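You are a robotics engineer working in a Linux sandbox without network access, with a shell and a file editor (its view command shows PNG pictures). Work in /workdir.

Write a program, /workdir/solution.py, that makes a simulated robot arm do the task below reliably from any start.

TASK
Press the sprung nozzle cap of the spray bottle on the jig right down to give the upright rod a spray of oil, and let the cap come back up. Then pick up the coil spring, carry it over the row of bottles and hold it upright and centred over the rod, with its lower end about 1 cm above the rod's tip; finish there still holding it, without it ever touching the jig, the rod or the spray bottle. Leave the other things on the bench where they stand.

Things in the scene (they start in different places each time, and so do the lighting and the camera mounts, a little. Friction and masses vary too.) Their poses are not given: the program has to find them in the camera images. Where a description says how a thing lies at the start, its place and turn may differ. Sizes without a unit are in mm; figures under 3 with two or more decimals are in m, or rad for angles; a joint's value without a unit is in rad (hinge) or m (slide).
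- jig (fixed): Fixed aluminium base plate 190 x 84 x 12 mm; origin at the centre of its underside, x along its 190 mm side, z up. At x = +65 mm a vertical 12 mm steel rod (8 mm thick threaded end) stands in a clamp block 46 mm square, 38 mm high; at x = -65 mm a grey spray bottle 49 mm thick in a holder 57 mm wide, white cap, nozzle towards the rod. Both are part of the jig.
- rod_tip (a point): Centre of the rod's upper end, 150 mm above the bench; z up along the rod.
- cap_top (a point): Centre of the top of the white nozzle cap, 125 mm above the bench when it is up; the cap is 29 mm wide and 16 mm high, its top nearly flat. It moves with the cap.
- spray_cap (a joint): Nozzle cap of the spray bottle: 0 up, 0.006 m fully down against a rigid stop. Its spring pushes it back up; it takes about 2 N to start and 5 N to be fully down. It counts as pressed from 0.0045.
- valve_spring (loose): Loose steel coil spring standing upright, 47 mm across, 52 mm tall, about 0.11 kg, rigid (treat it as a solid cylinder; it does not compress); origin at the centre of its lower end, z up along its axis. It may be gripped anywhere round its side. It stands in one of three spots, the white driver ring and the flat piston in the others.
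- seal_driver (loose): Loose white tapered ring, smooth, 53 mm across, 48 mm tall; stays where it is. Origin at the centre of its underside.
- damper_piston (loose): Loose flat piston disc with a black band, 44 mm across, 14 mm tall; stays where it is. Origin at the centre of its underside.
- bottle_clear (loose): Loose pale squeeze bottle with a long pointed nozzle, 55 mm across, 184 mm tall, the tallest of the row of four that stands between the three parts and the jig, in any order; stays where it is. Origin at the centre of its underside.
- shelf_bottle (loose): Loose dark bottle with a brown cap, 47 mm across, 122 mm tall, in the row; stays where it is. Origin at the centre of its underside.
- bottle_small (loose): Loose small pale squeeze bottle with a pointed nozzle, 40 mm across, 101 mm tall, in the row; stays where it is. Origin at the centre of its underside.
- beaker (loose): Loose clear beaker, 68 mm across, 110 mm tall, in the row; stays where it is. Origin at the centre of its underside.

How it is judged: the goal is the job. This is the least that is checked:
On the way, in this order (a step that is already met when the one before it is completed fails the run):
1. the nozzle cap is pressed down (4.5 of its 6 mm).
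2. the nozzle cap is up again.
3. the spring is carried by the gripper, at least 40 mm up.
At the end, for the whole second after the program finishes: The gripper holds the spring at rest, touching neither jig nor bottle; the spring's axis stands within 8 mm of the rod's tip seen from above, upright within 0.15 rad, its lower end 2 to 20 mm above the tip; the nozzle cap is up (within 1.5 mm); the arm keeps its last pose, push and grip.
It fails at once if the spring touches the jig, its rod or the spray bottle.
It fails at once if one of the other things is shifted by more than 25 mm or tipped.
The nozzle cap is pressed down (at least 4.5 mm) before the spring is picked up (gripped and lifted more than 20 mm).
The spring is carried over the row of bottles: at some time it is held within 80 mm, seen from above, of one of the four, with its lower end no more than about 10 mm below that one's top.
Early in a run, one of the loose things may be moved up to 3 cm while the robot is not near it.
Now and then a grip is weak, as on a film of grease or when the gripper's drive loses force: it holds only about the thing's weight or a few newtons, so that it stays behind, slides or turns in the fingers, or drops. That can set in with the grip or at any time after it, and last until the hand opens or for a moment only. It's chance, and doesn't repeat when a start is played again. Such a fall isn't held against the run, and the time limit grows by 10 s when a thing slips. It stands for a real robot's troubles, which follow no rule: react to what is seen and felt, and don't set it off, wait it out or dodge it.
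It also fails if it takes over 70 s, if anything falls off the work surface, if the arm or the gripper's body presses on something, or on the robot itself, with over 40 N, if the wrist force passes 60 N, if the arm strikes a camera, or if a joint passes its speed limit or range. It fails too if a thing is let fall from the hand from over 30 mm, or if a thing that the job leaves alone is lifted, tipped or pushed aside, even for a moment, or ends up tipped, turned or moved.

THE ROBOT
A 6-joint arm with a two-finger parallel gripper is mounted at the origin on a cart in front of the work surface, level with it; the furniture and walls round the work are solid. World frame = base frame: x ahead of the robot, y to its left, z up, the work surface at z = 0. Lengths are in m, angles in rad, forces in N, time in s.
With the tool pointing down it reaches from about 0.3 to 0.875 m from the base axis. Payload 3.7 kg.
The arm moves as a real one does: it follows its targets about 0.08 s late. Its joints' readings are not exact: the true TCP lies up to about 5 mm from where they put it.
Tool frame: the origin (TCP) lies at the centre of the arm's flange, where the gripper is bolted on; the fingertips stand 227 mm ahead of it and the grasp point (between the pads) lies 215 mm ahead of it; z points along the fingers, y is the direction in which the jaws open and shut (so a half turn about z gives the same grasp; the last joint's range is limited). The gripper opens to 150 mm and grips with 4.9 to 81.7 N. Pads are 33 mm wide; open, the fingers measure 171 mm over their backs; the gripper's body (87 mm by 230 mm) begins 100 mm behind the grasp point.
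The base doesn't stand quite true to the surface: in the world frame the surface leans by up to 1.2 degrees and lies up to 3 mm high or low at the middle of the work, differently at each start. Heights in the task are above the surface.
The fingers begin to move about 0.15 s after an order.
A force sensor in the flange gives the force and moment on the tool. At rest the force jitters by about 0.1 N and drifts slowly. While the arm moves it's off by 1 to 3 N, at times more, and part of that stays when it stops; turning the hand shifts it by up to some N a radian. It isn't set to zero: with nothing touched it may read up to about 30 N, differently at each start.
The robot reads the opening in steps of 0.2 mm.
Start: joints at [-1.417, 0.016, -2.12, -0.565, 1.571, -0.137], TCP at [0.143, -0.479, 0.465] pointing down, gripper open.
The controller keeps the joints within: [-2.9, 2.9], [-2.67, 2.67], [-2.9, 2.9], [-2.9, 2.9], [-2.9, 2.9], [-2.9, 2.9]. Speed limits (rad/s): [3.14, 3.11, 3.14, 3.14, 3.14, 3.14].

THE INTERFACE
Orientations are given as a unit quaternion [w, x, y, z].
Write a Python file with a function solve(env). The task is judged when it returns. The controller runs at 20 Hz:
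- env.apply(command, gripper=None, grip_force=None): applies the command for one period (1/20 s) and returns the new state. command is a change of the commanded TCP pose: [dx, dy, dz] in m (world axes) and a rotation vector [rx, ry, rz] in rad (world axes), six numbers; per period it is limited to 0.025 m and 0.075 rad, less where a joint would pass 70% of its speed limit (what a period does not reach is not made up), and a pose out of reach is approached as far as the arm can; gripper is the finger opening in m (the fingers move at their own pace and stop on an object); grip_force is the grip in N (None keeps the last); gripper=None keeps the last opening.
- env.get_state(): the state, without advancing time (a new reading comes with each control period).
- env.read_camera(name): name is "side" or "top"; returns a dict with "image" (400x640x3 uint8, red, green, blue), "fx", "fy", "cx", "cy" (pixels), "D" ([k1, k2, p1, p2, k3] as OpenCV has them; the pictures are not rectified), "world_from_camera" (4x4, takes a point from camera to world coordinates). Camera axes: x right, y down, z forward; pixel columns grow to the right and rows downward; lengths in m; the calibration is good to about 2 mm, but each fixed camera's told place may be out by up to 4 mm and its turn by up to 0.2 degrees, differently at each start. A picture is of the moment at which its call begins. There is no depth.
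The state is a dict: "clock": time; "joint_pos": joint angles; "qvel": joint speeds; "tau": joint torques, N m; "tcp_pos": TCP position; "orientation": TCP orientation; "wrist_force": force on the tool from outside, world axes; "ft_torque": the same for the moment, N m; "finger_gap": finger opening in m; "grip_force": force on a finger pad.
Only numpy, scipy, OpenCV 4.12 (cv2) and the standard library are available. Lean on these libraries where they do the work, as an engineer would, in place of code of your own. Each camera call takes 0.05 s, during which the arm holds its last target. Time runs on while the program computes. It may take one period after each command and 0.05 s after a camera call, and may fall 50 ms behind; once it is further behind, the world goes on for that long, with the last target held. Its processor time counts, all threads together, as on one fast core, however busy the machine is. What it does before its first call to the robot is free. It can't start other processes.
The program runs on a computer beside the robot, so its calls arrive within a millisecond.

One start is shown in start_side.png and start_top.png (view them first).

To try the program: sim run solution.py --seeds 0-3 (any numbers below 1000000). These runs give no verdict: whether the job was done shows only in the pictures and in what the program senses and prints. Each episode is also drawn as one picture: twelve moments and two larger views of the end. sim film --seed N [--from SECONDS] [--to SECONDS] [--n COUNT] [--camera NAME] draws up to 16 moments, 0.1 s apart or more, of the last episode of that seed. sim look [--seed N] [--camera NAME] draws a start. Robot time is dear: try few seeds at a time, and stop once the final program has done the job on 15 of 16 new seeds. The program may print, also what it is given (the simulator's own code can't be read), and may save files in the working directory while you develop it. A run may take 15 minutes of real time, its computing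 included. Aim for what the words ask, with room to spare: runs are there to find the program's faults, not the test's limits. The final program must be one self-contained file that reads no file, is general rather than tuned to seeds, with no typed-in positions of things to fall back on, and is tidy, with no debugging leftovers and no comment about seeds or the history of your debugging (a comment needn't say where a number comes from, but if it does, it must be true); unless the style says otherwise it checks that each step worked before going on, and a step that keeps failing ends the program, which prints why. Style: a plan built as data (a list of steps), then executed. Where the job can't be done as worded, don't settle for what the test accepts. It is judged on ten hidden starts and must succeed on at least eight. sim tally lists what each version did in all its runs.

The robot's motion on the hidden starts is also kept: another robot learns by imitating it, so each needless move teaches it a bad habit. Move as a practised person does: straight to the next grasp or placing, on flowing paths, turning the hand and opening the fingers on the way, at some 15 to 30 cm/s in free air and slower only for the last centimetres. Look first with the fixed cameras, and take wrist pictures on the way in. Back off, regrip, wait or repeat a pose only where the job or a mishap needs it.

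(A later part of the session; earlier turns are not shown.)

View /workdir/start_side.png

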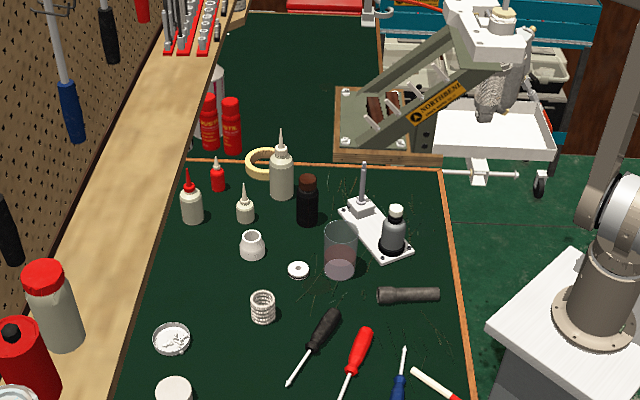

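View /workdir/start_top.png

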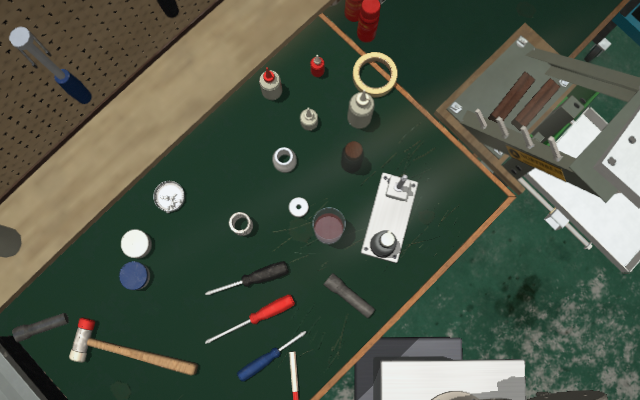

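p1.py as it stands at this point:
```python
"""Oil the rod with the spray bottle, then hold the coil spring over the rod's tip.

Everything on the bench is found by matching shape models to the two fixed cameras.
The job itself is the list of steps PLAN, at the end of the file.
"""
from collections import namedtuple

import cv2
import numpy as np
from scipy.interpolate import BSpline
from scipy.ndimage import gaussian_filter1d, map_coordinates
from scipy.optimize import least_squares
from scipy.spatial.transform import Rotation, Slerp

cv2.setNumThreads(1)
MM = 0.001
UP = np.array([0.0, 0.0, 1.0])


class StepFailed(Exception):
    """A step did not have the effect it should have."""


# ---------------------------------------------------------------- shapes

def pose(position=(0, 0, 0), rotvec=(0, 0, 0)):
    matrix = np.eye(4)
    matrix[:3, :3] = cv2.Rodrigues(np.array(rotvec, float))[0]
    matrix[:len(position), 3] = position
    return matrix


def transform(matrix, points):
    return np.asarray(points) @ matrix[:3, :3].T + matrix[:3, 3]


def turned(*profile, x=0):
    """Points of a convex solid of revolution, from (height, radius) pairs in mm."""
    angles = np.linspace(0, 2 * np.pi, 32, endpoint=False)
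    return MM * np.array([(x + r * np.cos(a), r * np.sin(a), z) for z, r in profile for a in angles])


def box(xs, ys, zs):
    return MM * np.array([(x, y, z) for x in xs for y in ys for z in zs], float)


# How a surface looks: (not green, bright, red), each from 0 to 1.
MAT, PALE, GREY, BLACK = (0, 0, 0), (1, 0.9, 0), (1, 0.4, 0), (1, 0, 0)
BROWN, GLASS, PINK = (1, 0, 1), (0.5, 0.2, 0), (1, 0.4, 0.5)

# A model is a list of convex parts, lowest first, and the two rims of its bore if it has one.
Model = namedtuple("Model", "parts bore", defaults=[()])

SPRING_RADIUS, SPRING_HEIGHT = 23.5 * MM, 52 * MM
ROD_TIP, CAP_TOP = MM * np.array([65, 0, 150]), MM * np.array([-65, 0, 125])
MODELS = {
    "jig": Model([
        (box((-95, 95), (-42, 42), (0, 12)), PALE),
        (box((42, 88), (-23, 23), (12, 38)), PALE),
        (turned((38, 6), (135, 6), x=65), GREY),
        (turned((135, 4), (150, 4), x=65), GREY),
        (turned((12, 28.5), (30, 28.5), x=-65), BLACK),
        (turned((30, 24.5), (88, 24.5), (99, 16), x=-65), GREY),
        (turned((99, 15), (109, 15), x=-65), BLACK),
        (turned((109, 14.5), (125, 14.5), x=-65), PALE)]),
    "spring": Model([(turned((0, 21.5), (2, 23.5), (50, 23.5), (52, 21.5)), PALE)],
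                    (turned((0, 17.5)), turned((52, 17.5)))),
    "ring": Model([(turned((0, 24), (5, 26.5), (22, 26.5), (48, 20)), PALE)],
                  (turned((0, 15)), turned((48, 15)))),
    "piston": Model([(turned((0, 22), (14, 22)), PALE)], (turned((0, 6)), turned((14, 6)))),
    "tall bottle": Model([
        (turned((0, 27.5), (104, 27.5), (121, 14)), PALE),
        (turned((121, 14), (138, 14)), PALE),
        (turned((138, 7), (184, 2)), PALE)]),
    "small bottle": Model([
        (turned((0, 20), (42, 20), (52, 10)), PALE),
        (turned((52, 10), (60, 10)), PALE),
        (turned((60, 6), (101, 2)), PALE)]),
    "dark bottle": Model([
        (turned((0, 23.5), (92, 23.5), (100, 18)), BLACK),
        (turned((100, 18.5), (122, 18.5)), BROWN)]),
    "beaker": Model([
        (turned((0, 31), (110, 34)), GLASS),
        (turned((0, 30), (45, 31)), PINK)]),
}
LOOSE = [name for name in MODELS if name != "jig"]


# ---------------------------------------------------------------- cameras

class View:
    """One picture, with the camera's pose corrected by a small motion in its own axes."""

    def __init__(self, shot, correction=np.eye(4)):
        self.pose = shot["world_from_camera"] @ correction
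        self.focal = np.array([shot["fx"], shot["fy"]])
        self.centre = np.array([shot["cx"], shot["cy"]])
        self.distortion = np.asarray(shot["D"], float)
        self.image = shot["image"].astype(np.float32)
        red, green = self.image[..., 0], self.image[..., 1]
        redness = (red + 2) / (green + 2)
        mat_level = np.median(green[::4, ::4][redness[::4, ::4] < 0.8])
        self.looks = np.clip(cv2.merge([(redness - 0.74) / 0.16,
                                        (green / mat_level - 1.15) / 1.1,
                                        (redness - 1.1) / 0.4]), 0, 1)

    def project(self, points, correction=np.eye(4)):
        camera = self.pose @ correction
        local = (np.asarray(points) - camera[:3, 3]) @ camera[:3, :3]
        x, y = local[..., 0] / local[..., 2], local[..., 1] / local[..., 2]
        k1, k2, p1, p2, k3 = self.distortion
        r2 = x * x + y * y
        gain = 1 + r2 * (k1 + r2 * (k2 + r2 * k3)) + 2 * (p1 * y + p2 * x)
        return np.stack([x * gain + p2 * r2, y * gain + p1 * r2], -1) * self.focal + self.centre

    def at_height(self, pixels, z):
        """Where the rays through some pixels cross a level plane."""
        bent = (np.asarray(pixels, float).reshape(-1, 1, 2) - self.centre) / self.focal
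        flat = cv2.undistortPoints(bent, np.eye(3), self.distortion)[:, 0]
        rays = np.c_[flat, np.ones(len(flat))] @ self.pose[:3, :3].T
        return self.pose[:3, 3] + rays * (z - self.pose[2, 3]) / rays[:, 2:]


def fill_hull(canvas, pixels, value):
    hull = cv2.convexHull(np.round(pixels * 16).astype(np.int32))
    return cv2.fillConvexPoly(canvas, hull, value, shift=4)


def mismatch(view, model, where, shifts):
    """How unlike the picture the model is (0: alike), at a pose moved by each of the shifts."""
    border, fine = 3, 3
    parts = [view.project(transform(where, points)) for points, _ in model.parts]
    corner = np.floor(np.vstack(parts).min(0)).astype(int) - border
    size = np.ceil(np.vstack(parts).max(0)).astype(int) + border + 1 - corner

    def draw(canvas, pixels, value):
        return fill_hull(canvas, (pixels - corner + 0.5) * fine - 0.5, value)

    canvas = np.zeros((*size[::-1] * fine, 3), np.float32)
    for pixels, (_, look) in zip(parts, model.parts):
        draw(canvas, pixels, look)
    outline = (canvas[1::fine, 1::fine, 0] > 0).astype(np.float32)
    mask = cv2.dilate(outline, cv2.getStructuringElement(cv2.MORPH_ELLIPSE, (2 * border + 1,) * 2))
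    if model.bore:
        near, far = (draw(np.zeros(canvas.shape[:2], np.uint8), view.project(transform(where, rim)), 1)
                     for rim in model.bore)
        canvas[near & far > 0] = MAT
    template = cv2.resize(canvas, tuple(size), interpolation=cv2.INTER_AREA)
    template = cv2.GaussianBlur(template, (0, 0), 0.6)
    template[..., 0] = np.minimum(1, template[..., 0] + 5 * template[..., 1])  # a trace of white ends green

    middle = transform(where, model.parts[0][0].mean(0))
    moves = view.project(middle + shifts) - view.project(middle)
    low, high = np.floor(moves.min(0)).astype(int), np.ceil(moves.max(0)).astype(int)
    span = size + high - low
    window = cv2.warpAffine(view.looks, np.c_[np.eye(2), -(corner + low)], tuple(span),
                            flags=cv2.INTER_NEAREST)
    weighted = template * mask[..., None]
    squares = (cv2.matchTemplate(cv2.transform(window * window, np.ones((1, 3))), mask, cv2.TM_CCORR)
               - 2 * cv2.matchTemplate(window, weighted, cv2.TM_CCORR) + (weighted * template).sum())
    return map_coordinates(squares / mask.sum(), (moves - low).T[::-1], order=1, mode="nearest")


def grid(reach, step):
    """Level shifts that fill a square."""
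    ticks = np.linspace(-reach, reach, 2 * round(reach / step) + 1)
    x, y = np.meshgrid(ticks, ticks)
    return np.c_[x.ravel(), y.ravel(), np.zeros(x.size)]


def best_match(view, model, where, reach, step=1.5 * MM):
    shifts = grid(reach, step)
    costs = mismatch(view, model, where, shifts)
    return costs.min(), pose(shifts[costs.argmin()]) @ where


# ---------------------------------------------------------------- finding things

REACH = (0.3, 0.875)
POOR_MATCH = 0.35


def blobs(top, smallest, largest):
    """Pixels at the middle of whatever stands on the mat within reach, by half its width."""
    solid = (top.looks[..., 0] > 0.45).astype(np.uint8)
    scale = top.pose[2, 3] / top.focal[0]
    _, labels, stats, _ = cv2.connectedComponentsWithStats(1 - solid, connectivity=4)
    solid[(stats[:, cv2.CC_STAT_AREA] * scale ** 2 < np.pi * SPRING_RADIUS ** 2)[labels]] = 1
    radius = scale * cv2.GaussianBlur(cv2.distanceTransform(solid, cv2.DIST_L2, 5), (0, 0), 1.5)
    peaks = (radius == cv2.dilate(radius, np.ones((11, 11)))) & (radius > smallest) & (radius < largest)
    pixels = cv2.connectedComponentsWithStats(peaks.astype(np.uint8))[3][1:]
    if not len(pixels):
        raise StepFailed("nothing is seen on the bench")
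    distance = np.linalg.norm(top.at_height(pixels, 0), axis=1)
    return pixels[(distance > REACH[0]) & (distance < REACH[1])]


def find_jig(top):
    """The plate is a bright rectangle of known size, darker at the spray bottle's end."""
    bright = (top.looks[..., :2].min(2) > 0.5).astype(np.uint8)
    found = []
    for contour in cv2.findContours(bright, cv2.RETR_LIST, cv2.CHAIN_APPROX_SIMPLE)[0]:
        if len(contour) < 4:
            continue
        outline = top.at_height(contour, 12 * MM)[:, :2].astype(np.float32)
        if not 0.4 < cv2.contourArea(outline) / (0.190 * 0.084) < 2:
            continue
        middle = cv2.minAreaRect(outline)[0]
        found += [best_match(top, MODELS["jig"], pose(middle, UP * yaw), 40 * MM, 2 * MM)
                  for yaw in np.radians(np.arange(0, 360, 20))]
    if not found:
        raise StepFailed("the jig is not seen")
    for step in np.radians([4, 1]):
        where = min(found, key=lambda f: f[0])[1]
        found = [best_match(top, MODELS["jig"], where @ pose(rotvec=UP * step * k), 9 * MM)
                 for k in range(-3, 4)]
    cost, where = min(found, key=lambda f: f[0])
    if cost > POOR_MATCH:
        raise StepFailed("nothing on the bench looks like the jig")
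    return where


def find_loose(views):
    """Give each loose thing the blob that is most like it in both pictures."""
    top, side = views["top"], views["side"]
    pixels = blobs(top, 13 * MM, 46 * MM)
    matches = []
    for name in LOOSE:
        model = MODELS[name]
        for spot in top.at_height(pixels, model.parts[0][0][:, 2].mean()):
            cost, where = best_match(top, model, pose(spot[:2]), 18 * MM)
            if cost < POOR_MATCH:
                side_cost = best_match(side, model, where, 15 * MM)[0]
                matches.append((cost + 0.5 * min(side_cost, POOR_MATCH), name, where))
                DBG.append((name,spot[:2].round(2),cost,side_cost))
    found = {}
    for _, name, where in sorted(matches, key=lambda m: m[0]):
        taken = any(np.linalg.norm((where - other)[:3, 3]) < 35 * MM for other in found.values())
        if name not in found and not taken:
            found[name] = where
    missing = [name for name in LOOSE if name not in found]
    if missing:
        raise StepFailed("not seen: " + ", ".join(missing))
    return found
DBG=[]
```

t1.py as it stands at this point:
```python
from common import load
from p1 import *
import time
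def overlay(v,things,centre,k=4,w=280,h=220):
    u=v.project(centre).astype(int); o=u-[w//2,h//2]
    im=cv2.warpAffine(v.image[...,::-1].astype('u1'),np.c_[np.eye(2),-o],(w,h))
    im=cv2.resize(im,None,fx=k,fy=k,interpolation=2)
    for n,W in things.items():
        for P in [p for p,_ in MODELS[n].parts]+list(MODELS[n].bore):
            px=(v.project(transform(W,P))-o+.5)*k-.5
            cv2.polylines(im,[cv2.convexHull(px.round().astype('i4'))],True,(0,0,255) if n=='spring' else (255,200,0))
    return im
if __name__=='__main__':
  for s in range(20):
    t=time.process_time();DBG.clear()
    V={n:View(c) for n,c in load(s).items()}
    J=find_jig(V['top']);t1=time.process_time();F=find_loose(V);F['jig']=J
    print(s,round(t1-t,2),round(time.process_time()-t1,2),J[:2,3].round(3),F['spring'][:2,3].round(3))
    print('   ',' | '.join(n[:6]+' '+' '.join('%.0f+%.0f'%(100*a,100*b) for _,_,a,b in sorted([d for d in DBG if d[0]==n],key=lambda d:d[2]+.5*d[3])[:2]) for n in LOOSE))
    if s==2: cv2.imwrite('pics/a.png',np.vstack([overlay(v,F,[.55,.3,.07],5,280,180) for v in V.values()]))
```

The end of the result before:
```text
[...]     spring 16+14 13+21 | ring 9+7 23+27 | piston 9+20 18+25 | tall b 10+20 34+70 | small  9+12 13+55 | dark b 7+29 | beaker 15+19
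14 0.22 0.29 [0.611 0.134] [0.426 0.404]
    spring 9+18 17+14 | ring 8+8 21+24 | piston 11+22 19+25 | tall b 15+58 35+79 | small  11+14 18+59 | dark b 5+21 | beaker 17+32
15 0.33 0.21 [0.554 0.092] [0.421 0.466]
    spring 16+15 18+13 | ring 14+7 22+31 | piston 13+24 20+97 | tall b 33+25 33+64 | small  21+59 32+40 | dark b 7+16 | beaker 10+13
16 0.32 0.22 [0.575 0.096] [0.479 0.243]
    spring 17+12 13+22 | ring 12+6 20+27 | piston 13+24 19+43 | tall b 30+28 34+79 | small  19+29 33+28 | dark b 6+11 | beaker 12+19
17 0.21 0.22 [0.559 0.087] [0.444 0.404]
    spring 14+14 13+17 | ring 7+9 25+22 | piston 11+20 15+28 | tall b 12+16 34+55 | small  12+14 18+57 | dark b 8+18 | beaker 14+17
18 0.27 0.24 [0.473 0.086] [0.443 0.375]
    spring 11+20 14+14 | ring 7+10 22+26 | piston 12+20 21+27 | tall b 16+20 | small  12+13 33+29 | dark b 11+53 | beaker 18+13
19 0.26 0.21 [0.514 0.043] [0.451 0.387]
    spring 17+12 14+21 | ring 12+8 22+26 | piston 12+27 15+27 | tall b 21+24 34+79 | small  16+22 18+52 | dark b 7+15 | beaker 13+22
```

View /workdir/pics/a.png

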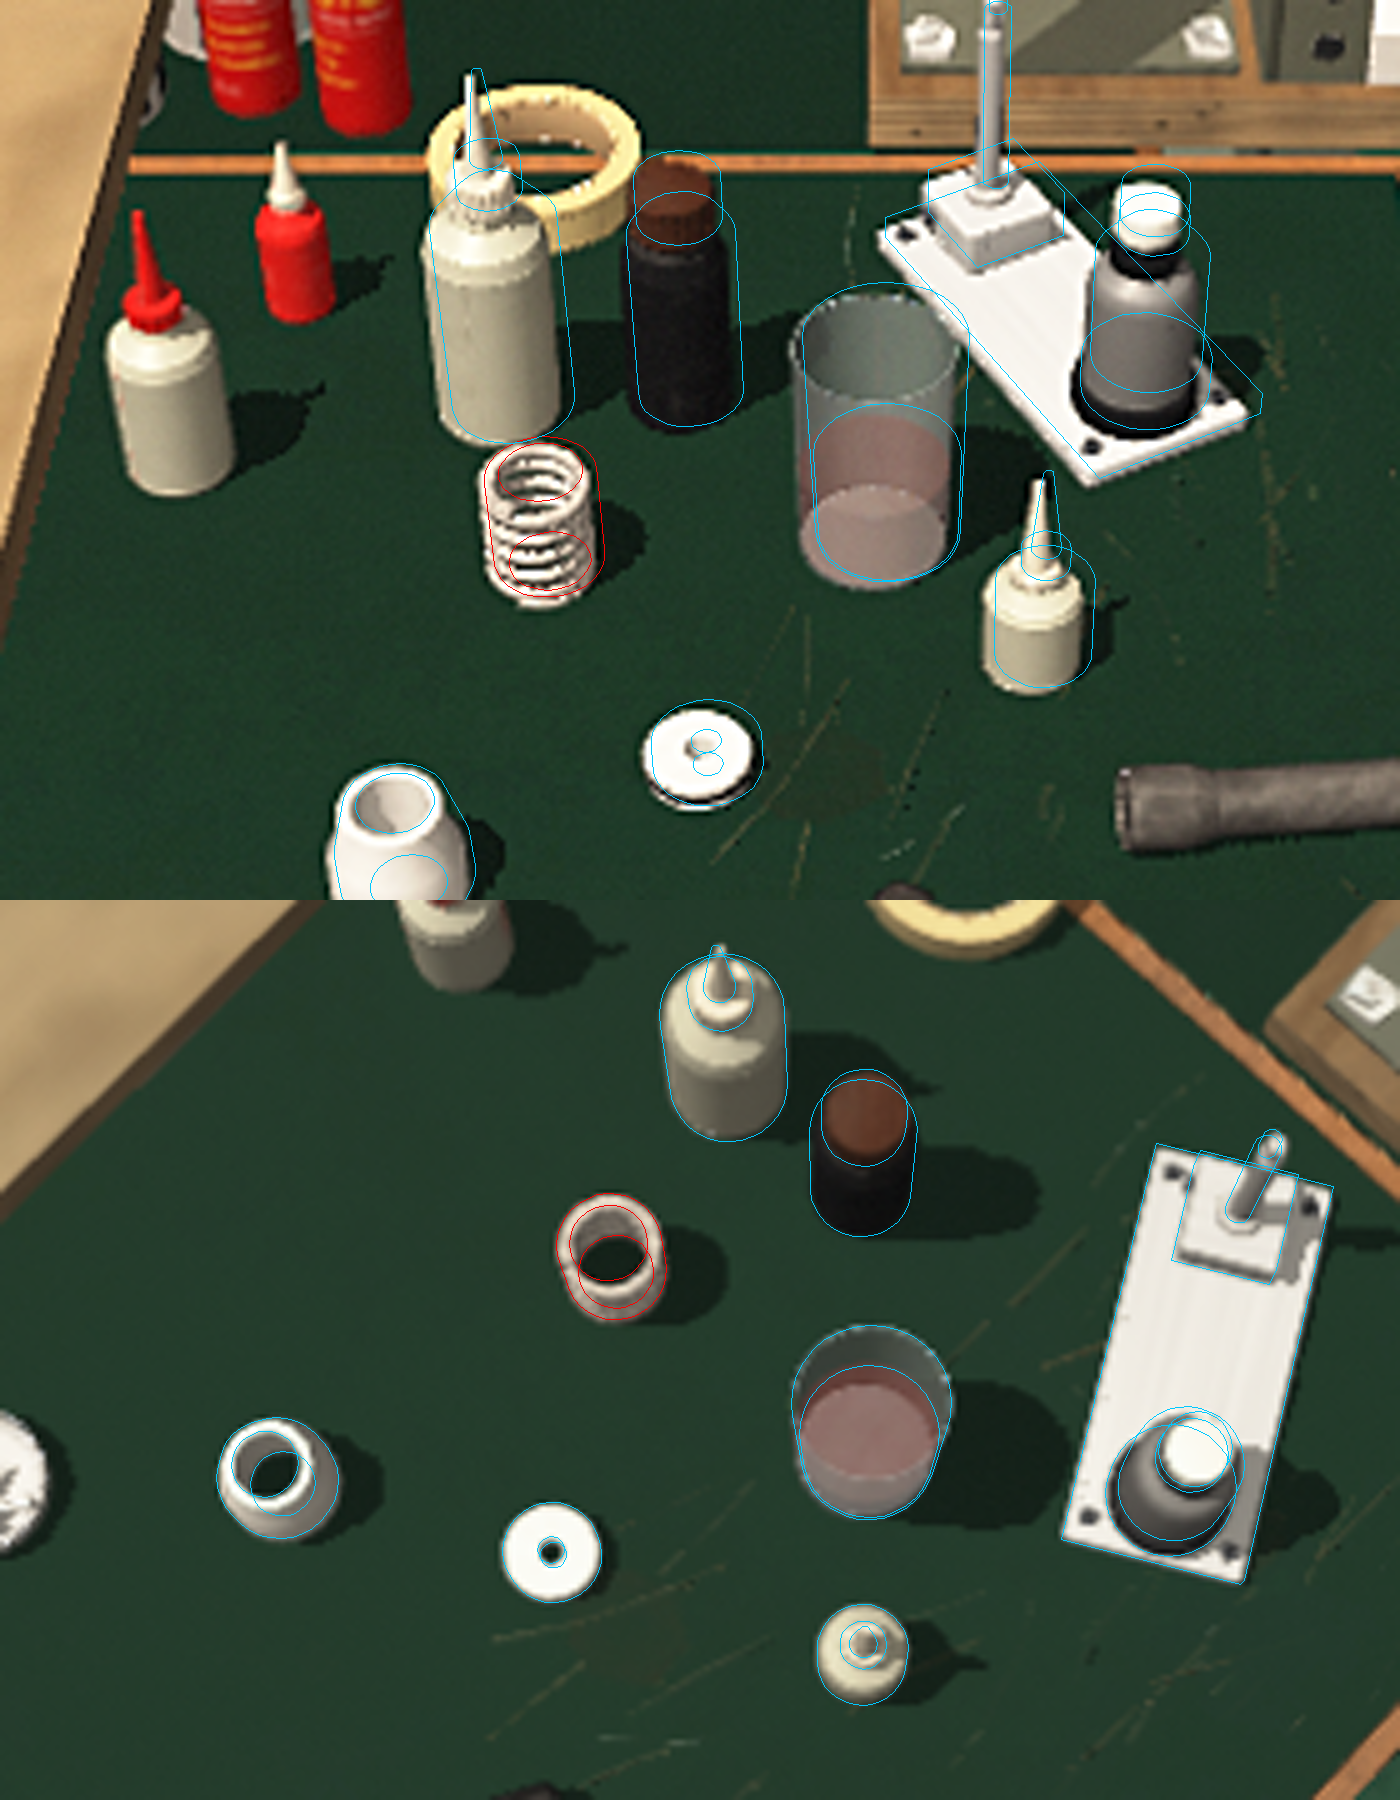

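```bash
cd /workdir; python3 - <<'E'
s=open('p1.py').read()
def R(a,b):
    global s
    assert a in s,a
    s=s.replace(a,b)
R("""MAT, PALE, GREY, BLACK = (0, 0, 0), (1, 0.9, 0), (1, 0.4, 0), (1, 0, 0)
BROWN, GLASS, PINK = (1, 0, 1), (0.5, 0.2, 0), (1, 0.4, 0.5)""",
"""MAT, PALE, GREY, BLACK = (0, 0, 0), (1, 1, 0), (1, 0.7, 0), (1, 0, 0)
BROWN, GLASS, PINK = (1, 0.5, 1), (0.6, 0.3, 0), (1, 0.9, 0.35)""")
R("np.median(green[::4, ::4]","np.median(red[::4, ::4]")
R("(green / mat_level - 1.15) / 1.1","(red - mat_level - 15) / 50")
R("""    template[..., 0] = np.minimum(1, template[..., 0] + 5 * template[..., 1])  # a trace of white ends green
""","""    template[..., :2] = np.minimum(1, template[..., :2] * 1.5)  # pale things bleed into the dark mat
""")
R("""(0.6, 0.3, 0)""","(0.45, 0.25, 0)")
R("(1, 0.7, 0)","(1, 0.5, 0)");R("(1, 0.5, 1)","(1, 0.35, 1)")
R("bright = (top.looks[..., :2].min(2) > 0.5).astype(np.uint8)","whiteness = top.image.min(2)\n    bright = (whiteness > 0.45 * np.percentile(whiteness, 99)).astype(np.uint8)")
a=s.index("    matches = []\n");b=s.index("    missing = [")
s=s[:a]+'''    costs, places = np.ones((len(LOOSE), len(pixels))), {}
    for i, name in enumerate(LOOSE):
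        model = MODELS[name]
        for j, spot in enumerate(top.at_height(pixels, model.parts[0][0][:, 2].mean())):
            cost, places[i, j] = best_match(top, model, pose(spot[:2]), 15 * MM)
            if cost < POOR_MATCH:
                side_cost = best_match(side, model, places[i, j], 15 * MM)[0]
                costs[i, j] = cost + 0.5 * min(side_cost, POOR_MATCH)
                DBG.append((name,spot[:2].round(2),cost,side_cost))
    found = {LOOSE[i]: places[i, j] for i, j in zip(*linear_sum_assignment(costs)) if costs[i, j] < 1}
'''+s[b:]
R("import least_squares","import least_squares, linear_sum_assignment")
R("(104, 27.5), (121, 14)","(100, 27.5), (116, 13)");R("turned((121, 14), (138, 14))","turned((116, 13), (131, 13))");R("(138, 7)","(131, 7)")
R("(0, 31), (110, 34)","(0, 32), (110, 34)");R("(0, 30), (45, 31)","(0, 31), (45, 32)")
R("(88, 24.5), (99, 16)","(84, 24.5), (97, 15)");R("(99, 15), (109, 15)","(97, 14.5), (109, 14.5)")
s+='''

# ---------------------------------------------------------------- fitting outlines

Edges = namedtuple("Edges", "points normals pixels")


def outline(view, where, points):
    """Points about every 1.5 pixels along a convex part's outline, and the outward normals there."""
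    pixels = view.project(transform(where, points))
    start = cv2.convexHull(pixels.astype(np.float32), returnPoints=False)[:, 0]
    end = np.roll(start, -1)
    sides = pixels[end] - pixels[start]
    lengths = np.linalg.norm(sides, axis=1)
    along = np.interp(np.arange(0.5, lengths.sum() - 0.1, 1.5), np.r_[0, lengths.cumsum()],
                      np.arange(len(start) + 1))
    k, share = along.astype(int), along[:, None] % 1
    normals = sides[k, ::-1] * [1, -1] / lengths[k, None]
    return points[start[k]] * (1 - share) + points[end[k]] * share, normals


def find_edges(view, where, points, others, reach):
    """Pair a pale part's outline with the picture's edges, except where other solids overlap it."""
    points, normals = outline(view, where, points)
    pixels = view.project(transform(where, points))
    covered = np.zeros(view.image.shape[:2], np.uint8)
    for solid in others:
        fill_hull(covered, view.project(solid), 1)
    covered = cv2.dilate(covered, np.ones((5, 5)))
    free = map_coordinates(covered, pixels.T[::-1], order=0, cval=1) == 0

    steps = np.arange(-reach - 2, reach + 2.1, 0.25)
    rays = pixels[:, None] + steps[:, None] * normals[:, None]
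    profile = map_coordinates(view.image[..., 2], rays.T[::-1], order=1, mode="nearest").T
    fall = -gaussian_filter1d(profile, 2.5, axis=1, order=1)[:, 8:-8] / 0.25
    # The outermost of the strong edges is the outline; those within it are shading or coils.
    inner = fall[:, 1:-1]
    peaks = ((inner >= fall[:, :-2]) & (inner > fall[:, 2:])
             & (inner > np.maximum(10, 0.4 * fall.max(1, keepdims=True))))
    offsets = steps[9:-9][::-1][peaks[:, ::-1].argmax(1)]
    keep = free & peaks.any(1)
    return Edges(points[keep], normals[keep], (pixels + offsets[:, None] * normals)[keep])


def edge_errors(view, where, edges, correction=np.eye(4)):
    return ((view.project(transform(where, edges.points), correction) - edges.pixels) * edges.normals).sum(1)


def robust(errors, scale=0.6):
    """Pixel errors as residuals in which outliers count for little."""
    return np.sign(errors) * np.sqrt(np.log1p((errors / scale) ** 2))


def solids(things, but=None):
    return [transform(where, points) for name, where in things.items() if name != but
            for points, _ in MODELS[name].parts]


def adjust(views, things):
    """Fit the cameras' errors, the bench's lean and the jig's and parts' places to both pictures.

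    Returns the cameras' corrections, the bench's pose and the poses of all things.
    """
    fitted = ["jig", "spring", "ring", "piston"]
    spread = np.r_[[2.5 * MM] * 3, [0.002] * 3, [2.5 * MM] * 3, [0.002] * 3,
                   2 * MM, 0.012, 0.012, [20 * MM, 20 * MM] * len(fitted), 0.1]
    middle = np.mean([where[:3, 3] for where in things.values()], axis=0)

    def unpack(x):
        x = x * spread
        cameras = {name: pose(c[:3], c[3:]) for name, c in zip(views, x[:12].reshape(2, 6))}
        bench = pose(middle + UP * x[12], (x[13], x[14], 0)) @ pose(-middle)
        poses = {name: bench @ pose(d) @ things[name] for name, d in zip(fitted, x[15:-1].reshape(-1, 2))}
        poses["jig"] = poses["jig"] @ pose(rotvec=UP * x[-1])
        return cameras, bench, poses

    def residuals(x, seen):
        cameras, _, poses = unpack(x)
        errors = [edge_errors(views[camera], poses[name], edges, cameras[camera])
                  for camera, name, edges in seen]
        return np.r_[robust(np.concatenate(errors), scale), x]

    plate, block, rod, thread, holder, bottle, _, cap = (points for points, _ in MODELS["jig"].parts)
    outlines = [("jig", plate, [block, rod, thread, holder, bottle, cap]), ("jig", cap, []),
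                ("jig", rod, [block, plate, thread]), ("jig", thread, [rod, plate])]
    outlines += [(name, MODELS[name].parts[0][0], []) for name in fitted[1:]]
    x = np.zeros(len(spread))
    for reach, scale in ((5, 2.0), (2, 0.6)):
        cameras, _, poses = unpack(x)
        seen = []
        for camera, view in views.items():
            view = view.corrected(cameras[camera])
            for name, points, own in outlines:
                others = solids(things | poses, but=name) + [transform(poses[name], p) for p in own]
                seen.append((camera, name, find_edges(view, poses[name], points, others, reach)))
        x = least_squares(residuals, x, args=(seen,), ftol=1e-3, max_nfev=12).x
    cameras, bench, poses = unpack(x)
    DBG.append((x*spread,[(c,n,e,edge_errors(views[c],poses[n],e,cameras[c])) for c,n,e in seen]))
    top = views["top"].corrected(cameras["top"])
    for name in things.keys() - poses.keys():
        poses[name] = best_match(top, MODELS[name], bench @ things[name], 9 * MM)[1]
    return cameras, bench, poses
'''
R('''    """One picture, with the camera's pose corrected by a small motion in its own axes."""

    def __init__(self, shot, correction=np.eye(4)):
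        self.pose = shot["world_from_camera"] @ correction''','''    """One picture and the camera that took it."""

    def __init__(self, shot):
        self.pose = np.asarray(shot["world_from_camera"])''')
R('''    def project(self''','''    def corrected(self, correction):
        """The same picture, with the camera moved a little in its own axes."""
        view = copy(self)
        view.pose = self.pose @ correction
        return view

    def project(self''')
R("import namedtuple\n","import namedtuple\nfrom copy import copy\n")
open('p1.py','w').write(s)
E
cat > t2.py <<'E'
from t1 import *
np.set_printoptions(precision=1,suppress=True,linewidth=200)
ims=[]
for s in range(20):
    V={n:View(c) for n,c in load(s).items()}
    F=find_loose(V);F['jig']=find_jig(V['top']);t=time.process_time()
    C,B,P=adjust(V,F);x,E=DBG[-1]
    print(s,round(time.process_time()-t,2),x[:15]*1e3)
    print('    ',' '.join('%s%d:%.1f/%.1f'%(n[0],len(r),np.median(r),r.std()) for c,n,e,r in E if len(r)))
    if s in(2,14):
      col=[]
      for c in V:
        v=V[c].corrected(C[c]);k=5;w,h=200,170;ce=[.54,.24,.07];im=overlay(v,P,ce,k,w,h);o=v.project(ce).astype(int)-[w//2,h//2]
        for cc,n,e,r in E:
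            if cc==c:
                for p in e.pixels: cv2.circle(im,tuple(((p-o+.5)*k-.5).round().astype(int).tolist()),1,(255,0,255),-1)
        col.append(im)
      ims.append(np.vstack(col))
cv2.imwrite('pics/a.png',np.hstack(ims))
E
export OMP_NUM_THREADS=1; python3 t1.py; python3 t2.py
```

View /workdir/pics/a.png

```text
0 0.49 0.28 [0.501 0.176] [0.522 0.408]
    spring 6+22 18+12 | ring 3+6 16+28 | piston 7+10 8+27 | tall b 4+18 32+78 | small  5+9 14+53 | dark b 9+43 | beaker 12+26 25+40
1 0.38 0.26 [0.558 0.21 ] [0.556 0.396]
    spring 7+17 20+19 | ring 8+10 14+22 | piston 4+16 10+26 | tall b 6+17 34+36 | small  5+25 10+53 | dark b 12+12 | beaker 9+34 25+41
2 0.36 0.28 [0.553 0.074] [0.605 0.341]
    spring 7+16 18+11 | ring 9+7 17+25 | piston 6+16 13+26 | tall b 9+22 34+81 | small  5+11 12+58 | dark b 11+18 | beaker 12+22 26+46
3 0.49 0.27 [0.504 0.051] [0.548 0.426]
    spring 8+18 15+16 | ring 6+9 18+23 | piston 5+15 8+26 | tall b 8+19 35+74 | small  7+11 12+57 | dark b 15+13 | beaker 11+23 26+38
4 0.44 0.26 [0.528 0.068] [0.487 0.438]
    spring 7+18 16+17 | ring 6+10 18+24 | piston 11+14 12+28 | tall b 11+22 32+80 | small  6+12 18+54 | dark b 14+11 | beaker 13+23 27+45
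5 0.24 0.25 [0.603 0.126] [0.57  0.416]
    spring 5+17 14+13 | ring 4+5 18+27 | piston 10+13 17+26 | tall b 13+25 | small  7+12 18+55 | dark b 17+18 | beaker 15+25 28+45
6 0.23 0.23 [0.566 0.157] [0.55 0.27]
    spring 8+13 19+13 | ring 9+4 15+20 | piston 7+12 11+27 | tall b 8+8 32+33 | small  7+26 16+53 | dark b 12+25 | beaker 8+23 28+35
7 0.37 0.25 [0.526 0.222] [0.439 0.468]
    spring 10+12 14+11 | ring 7+5 25+23 | piston 6+20 11+28 | tall b 12+14 34+81 | small  9+12 17+62 | dark b 14+41 | beaker 12+12 31+35
8 0.37 0.31 [0.473 0.139] [0.501 0.49 ]
    spring 8+13 15+11 | ring 4+6 18+19 | piston 5+18 14+34 | tall b 8+19 33+39 | small  12+16 12+57 | dark b 14+25 | beaker 13+44 26+40
9 0.54 0.21 [0.565 0.107] [0.565 0.377]
    spring 7+12 23+11 | ring 8+5 17+22 | piston 5+18 13+29 | tall b 9+17 34+78 | small  9+34 11+56 | dark b 12+21 | beaker 10+15 27+42
10 0.29 0.22 [0.529 0.097] [0.404 0.283]
    spring 6+16 15+12 | ring 8+7 17+23 | piston 5+16 12+34 | tall b 4+27 29+65 | small  8+27 14+52 | dark b 7+26 | beaker 11+25 20+35
11 0.29 0.25 [0.509 0.053] [0.458 0.349]
    spring 5+13 14+12 | ring 5+5 17+19 | piston 6+15 11+49 | tall b 7+12 33+80 | small  6+39 18+59 | dark b 12+27 | beaker 11+18 29+35
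12 0.46 0.22 [0.6   0.192] [0.528 0.307]
    spring 8+12 15+11 | ring 6+5 18+20 | piston 10+15 17+27 | tall b 12+17 34+82 | small  8+14 17+54 | dark b 16+26 | beaker 12+23 28+46
13 0.29 0.28 [0.598 0.14 ] [0.562 0.443]
    spring 9+12 15+14 | ring 5+6 20+22 | piston 6+15 15+23 | tall b 4+19 33+41 | small  6+8 10+55 | dark b 10+44 | beaker 12+18 26+39
14 0.34 0.28 [0.611 0.134] [0.426 0.404]
    spring 5+12 22+12 | ring 5+4 16+20 | piston 5+17 14+25 | tall b 10+55 34+79 | small  6+11 16+60 | dark b 12+27 | beaker 14+34 27+45
15 0.29 0.2 [0.554 0.092] [0.421 0.466]
    spring 8+8 14+12 | ring 6+4 21+14 | piston 7+20 12+94 | tall b 16+17 33+36 | small  18+61 12+73 | dark b 15+23 | beaker 12+11 29+45
16 0.39 0.22 [0.575 0.096] [0.479 0.243]
    spring 6+11 15+12 | ring 7+4 19+23 | piston 6+19 12+40 | tall b 11+26 34+35 | small  11+20 14+59 | dark b 15+18 | beaker 12+23 27+45
17 0.44 0.21 [0.56  0.087] [0.444 0.404]
    spring 11+11 21+13 | ring 7+7 20+19 | piston 6+16 12+28 | tall b 6+14 33+37 | small  8+10 15+57 | dark b 12+22 | beaker 15+16 22+44
18 0.45 0.23 [0.473 0.086] [0.443 0.375]
    spring 6+9 14+12 | ring 3+6 16+18 | piston 6+14 16+25 | tall b 9+19 | small  7+9 16+64 | dark b 19+60 | beaker 11+14 25+38
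19 0.32 0.2 [0.515 0.044] [0.451 0.387]
    spring 11+16 15+11 | ring 7+6 20+22 | piston 8+23 11+26 | tall b 11+22 34+45 | small  10+18 15+53 | dark b 13+20 | beaker 11+26 24+45
0 0.14 [-0.5 -2.1 -1.4  1.5 -0.9  0.8  0.1 -0.  -3.2 -0.3  0.7 -0.3 -3.6  4.2  3.2]
     j84:0.3/0.4 j34:0.6/0.5 j29:0.2/0.2 j5:0.7/0.3 s45:-0.2/0.4 r70:-0.3/0.4 p43:0.3/0.4 j136:-0.0/0.2 j30:0.8/0.4 s50:-0.0/0.3 r52:-0.1/0.3 p42:0.4/0.3
1 0.13 [-1.5  0.7 -3.9 -0.9 -1.2  0.9  3.1 -2.3 -7.8  2.3  2.7 -0.8 -6.6  1.  16.8]
     j61:0.5/0.3 j33:0.4/0.5 j27:0.1/0.1 j5:0.0/0.2 s51:-0.0/0.3 r53:-0.3/0.4 p43:0.3/0.3 j132:0.1/0.2 j31:0.7/0.4 s50:0.1/0.3 r51:-0.1/0.4 p43:0.4/0.2
2 0.12 [ 0.6 -2.  -2.6  1.   0.6  0.2 -0.1 -1.4 -4.5  1.8  0.7 -0.3 -5.1 11.7 -2.4]
     j70:0.3/0.3 j32:0.4/0.5 j27:0.6/0.4 j5:0.6/0.1 s52:0.1/0.4 r66:-0.3/0.4 p44:0.3/0.4 j131:0.0/0.2 j27:0.6/0.6 s50:-0.1/0.2 r50:-0.1/0.4 p42:0.4/0.3
3 0.12 [ -0.1  -0.9  -0.9  -1.1  -0.3  -0.1   0.   -1.3  -9.3   2.    1.4  -0.1  -6.8   5.4 -18.1]
     j62:0.6/0.3 j32:0.3/0.5 j28:0.4/0.3 j6:-0.1/0.2 s53:-0.1/0.5 r56:-0.3/0.4 p44:0.4/0.4 j126:0.2/0.2 j26:0.6/0.8 s49:-0.1/0.4 r51:-0.1/0.5 p42:0.3/0.3
4 0.13 [  0.8  -0.8  -4.2  -0.6  -1.    0.8   0.8  -3.3  -6.1   3.1   2.2   0.3  -6.4 -10.8  13.1]
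     j81:0.8/0.5 j30:0.6/0.8 j26:0.4/0.6 j5:0.8/0.4 s58:0.1/0.5 r53:-0.0/0.5 p42:0.2/0.3 j132:0.1/0.2 j26:1.0/0.5 s47:0.0/0.4 r50:0.0/0.5 p43:0.4/0.5
5 0.15 [-0.4 -0.3 -0.2 -0.4 -0.1 -0.6  0.2 -0.6 -5.2  1.5  0.6  0.2 -3.6 19.6  1.6]
     j49:2.3/1.0 j32:0.5/0.4 j27:0.2/0.1 j5:0.2/0.2 s65:-0.1/0.6 r68:-0.3/0.5 p40:0.3/0.3 j127:0.0/0.2 j24:0.5/0.5 s50:-0.0/0.4 r49:0.2/0.5 p42:0.5/0.5
6 0.12 [ 0.4 -0.2 -2.1 -0.3 -1.  -1.1  0.6 -1.8 -4.4  2.   1.   1.7 -4.  -1.9  2.7]
     j59:0.9/0.6 j32:0.4/0.2 j26:0.2/0.1 j5:0.3/0.2 s50:-0.1/0.3 r57:-0.2/0.4 p43:0.3/0.3 j132:-0.0/0.2 j28:0.8/0.4 s46:0.0/0.4 r49:0.0/0.4 p42:0.4/0.4
7 0.14 [-0.3  0.5 -0.1 -0.5 -0.4  0.7  0.5 -0.9 -5.7  0.4  1.  -0.4 -3.5 12.1 -6.6]
     j72:1.2/0.7 j34:0.5/0.6 j29:0.1/0.1 j5:0.1/0.1 s67:-0.2/0.5 r66:-0.3/0.5 p39:0.4/0.4 j135:-0.0/0.2 j29:0.6/0.5 s49:0.2/0.4 r52:-0.0/0.4 p42:0.4/0.4
8 0.13 [-1.6  0.9 -3.6 -0.7 -0.5  2.1  2.8 -2.6 -6.7  1.8  2.5 -2.1 -5.6  1.5 10.2]
     j62:0.5/0.3 j33:0.5/0.6 j26:0.2/0.2 j5:-0.2/0.3 s67:0.2/0.3 r62:-0.2/0.4 p42:0.4/0.4 j126:0.0/0.2 j31:0.7/0.5 s49:0.2/0.3 r47:-0.0/0.4 p42:0.5/0.3
9 0.16 [-0.4 -4.8 -4.8  2.2  0.4  1.4  0.5 -0.7 -5.6  1.9  2.2 -1.8 -8.   5.3 14.9]
     j72:0.4/0.4 j32:0.6/0.6 j25:0.2/0.2 j5:0.4/0.2 s55:0.2/0.4 r64:-0.2/0.5 p30:1.5/1.1 j119:0.1/0.3 j23:0.2/0.8 s49:-0.0/0.4 r51:0.3/0.4 p42:0.4/0.2
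10 0.13 [-0.5 -1.2 -1.3  0.5  0.5  1.4  0.5 -1.  -7.7  1.6  0.8 -1.7 -6.1  9.1 15.4]
     j64:0.4/0.3 j32:0.4/0.4 j28:0.2/0.2 j5:0.2/0.1 s57:-0.1/0.4 r66:-0.3/0.4 p41:0.4/0.2 j134:0.1/0.2 j28:0.7/0.5 s47:0.1/0.6 r50:-0.0/0.4 p41:0.4/0.4
11 0.14 [ 2.3  0.6 -1.7 -1.7  1.4  0.4 -0.6 -3.7 -6.2  3.4  0.6 -0.1 -4.8 -8.5 -0.7]
     j86:0.3/0.4 j32:0.3/0.6 j29:0.1/0.3 j6:0.4/0.4 s65:0.1/0.5 r68:-0.4/0.3 p41:0.4/0.3 j133:0.1/0.2 j27:0.9/0.6 s49:-0.0/0.4 r52:-0.2/0.2 p42:0.4/0.5
12 0.14 [  0.   -1.4  -2.4  -0.8  -0.9   0.    0.4  -1.2  -3.7   1.5   1.5   0.5  -4.1 -23.4 -10.9]
     j82:0.8/0.5 j32:0.5/0.5 j24:0.1/0.3 j5:0.4/0.3 s57:-0.1/0.4 r65:-0.3/0.4 p41:0.2/0.5 j130:-0.1/0.2 j23:0.8/0.6 s49:0.1/0.4 r47:0.3/0.4 p42:0.3/0.5
13 0.14 [-1.5 -1.5 -1.   0.4 -1.3 -0.2  0.8  0.6 -4.2  0.7  1.1  0.  -3.7  3.9 11.1]
     j63:0.5/0.5 j32:0.5/0.4 j26:0.1/0.2 j5:0.1/0.2 s64:-0.2/0.5 r66:-0.3/0.3 p44:0.3/0.3 j133:-0.0/0.2 j25:0.6/0.5 s48:-0.0/0.4 r51:-0.0/0.4 p42:0.4/0.3
14 0.13 [-0.6 -0.7 -2.8 -1.2 -0.3  0.5  1.4 -1.8 -6.5  2.5  2.3 -0.9 -5.8  1.6 -6.5]
     j66:0.3/0.2 j31:0.4/0.6 j29:0.2/0.2 j5:-0.1/0.2 s68:0.1/0.5 r65:-0.3/0.4 p43:0.4/0.4 j123:0.1/0.2 j25:0.4/0.8 s49:0.1/0.2 r51:0.3/0.6 p42:0.3/0.4
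15 0.13 [-0.2 -1.4 -2.4  0.7 -3.5 -1.2  0.5 -1.8 -7.8  1.2  2.1  3.  -6.8  7.   7.2]
     j85:0.7/0.6 j31:0.4/0.9 j21:0.3/0.6 j6:0.5/0.4 s68:0.2/0.3 r65:-0.4/0.4 p40:0.3/0.3 j135:0.0/0.2 j26:0.9/0.7 s47:0.2/0.4 r52:0.0/0.5 p42:0.4/0.3
16 0.17 [ 0.2  0.6  0.1 -1.7 -0.1  0.5  0.  -1.3 -6.6  2.1  1.  -0.4 -4.  -5.6  8.2]
     j82:2.3/1.1 j32:0.4/0.5 j23:0.5/0.7 j5:0.3/0.2 s62:-0.1/0.5 r66:-0.3/0.5 p41:0.3/0.4 j130:0.0/0.2 j25:0.4/0.5 s45:-0.1/0.4 r50:-0.1/0.4 p41:0.3/0.4
17 0.14 [-1.   0.3 -2.6 -2.  -1.2  0.2  1.8 -2.1 -9.3  3.   3.5 -0.3 -7.1 16.1 -2.1]
     j67:0.5/0.5 j32:0.3/0.4 j25:0.6/0.4 j5:0.1/0.2 s66:0.0/0.4 r64:-0.3/0.4 p40:0.3/0.3 j134:0.1/0.2 j26:0.9/0.5 s47:-0.0/0.5 r48:0.2/0.5 p42:0.3/0.5
18 0.12 [ -0.9   0.4  -1.1  -0.7  -1.4   0.5   1.1  -1.8  -9.1   1.    1.7  -0.1  -6.2  -3.8 -13. ]
     j87:0.9/0.6 j32:0.4/0.6 j26:0.2/0.3 j5:0.7/0.2 s65:-0.0/0.3 r61:-0.2/0.4 p38:0.3/0.4 j133:0.1/0.1 j30:1.0/0.5 s48:0.2/0.4 r50:-0.1/0.4 p41:0.5/0.3
19 0.14 [-0.5  0.3 -2.3 -1.1 -1.1  0.6  1.4 -2.5 -8.9  2.1  2.4 -0.1 -6.7  8.2 -9.2]
     j83:1.0/0.7 j31:0.3/0.6 j27:0.5/0.3 j6:0.2/0.3 s56:0.1/0.4 r66:-0.3/0.4 p33:0.2/0.3 j132:0.2/0.2 j26:0.8/0.5 s49:0.2/0.5 r49:-0.0/0.4 p41:0.4/0.4
```

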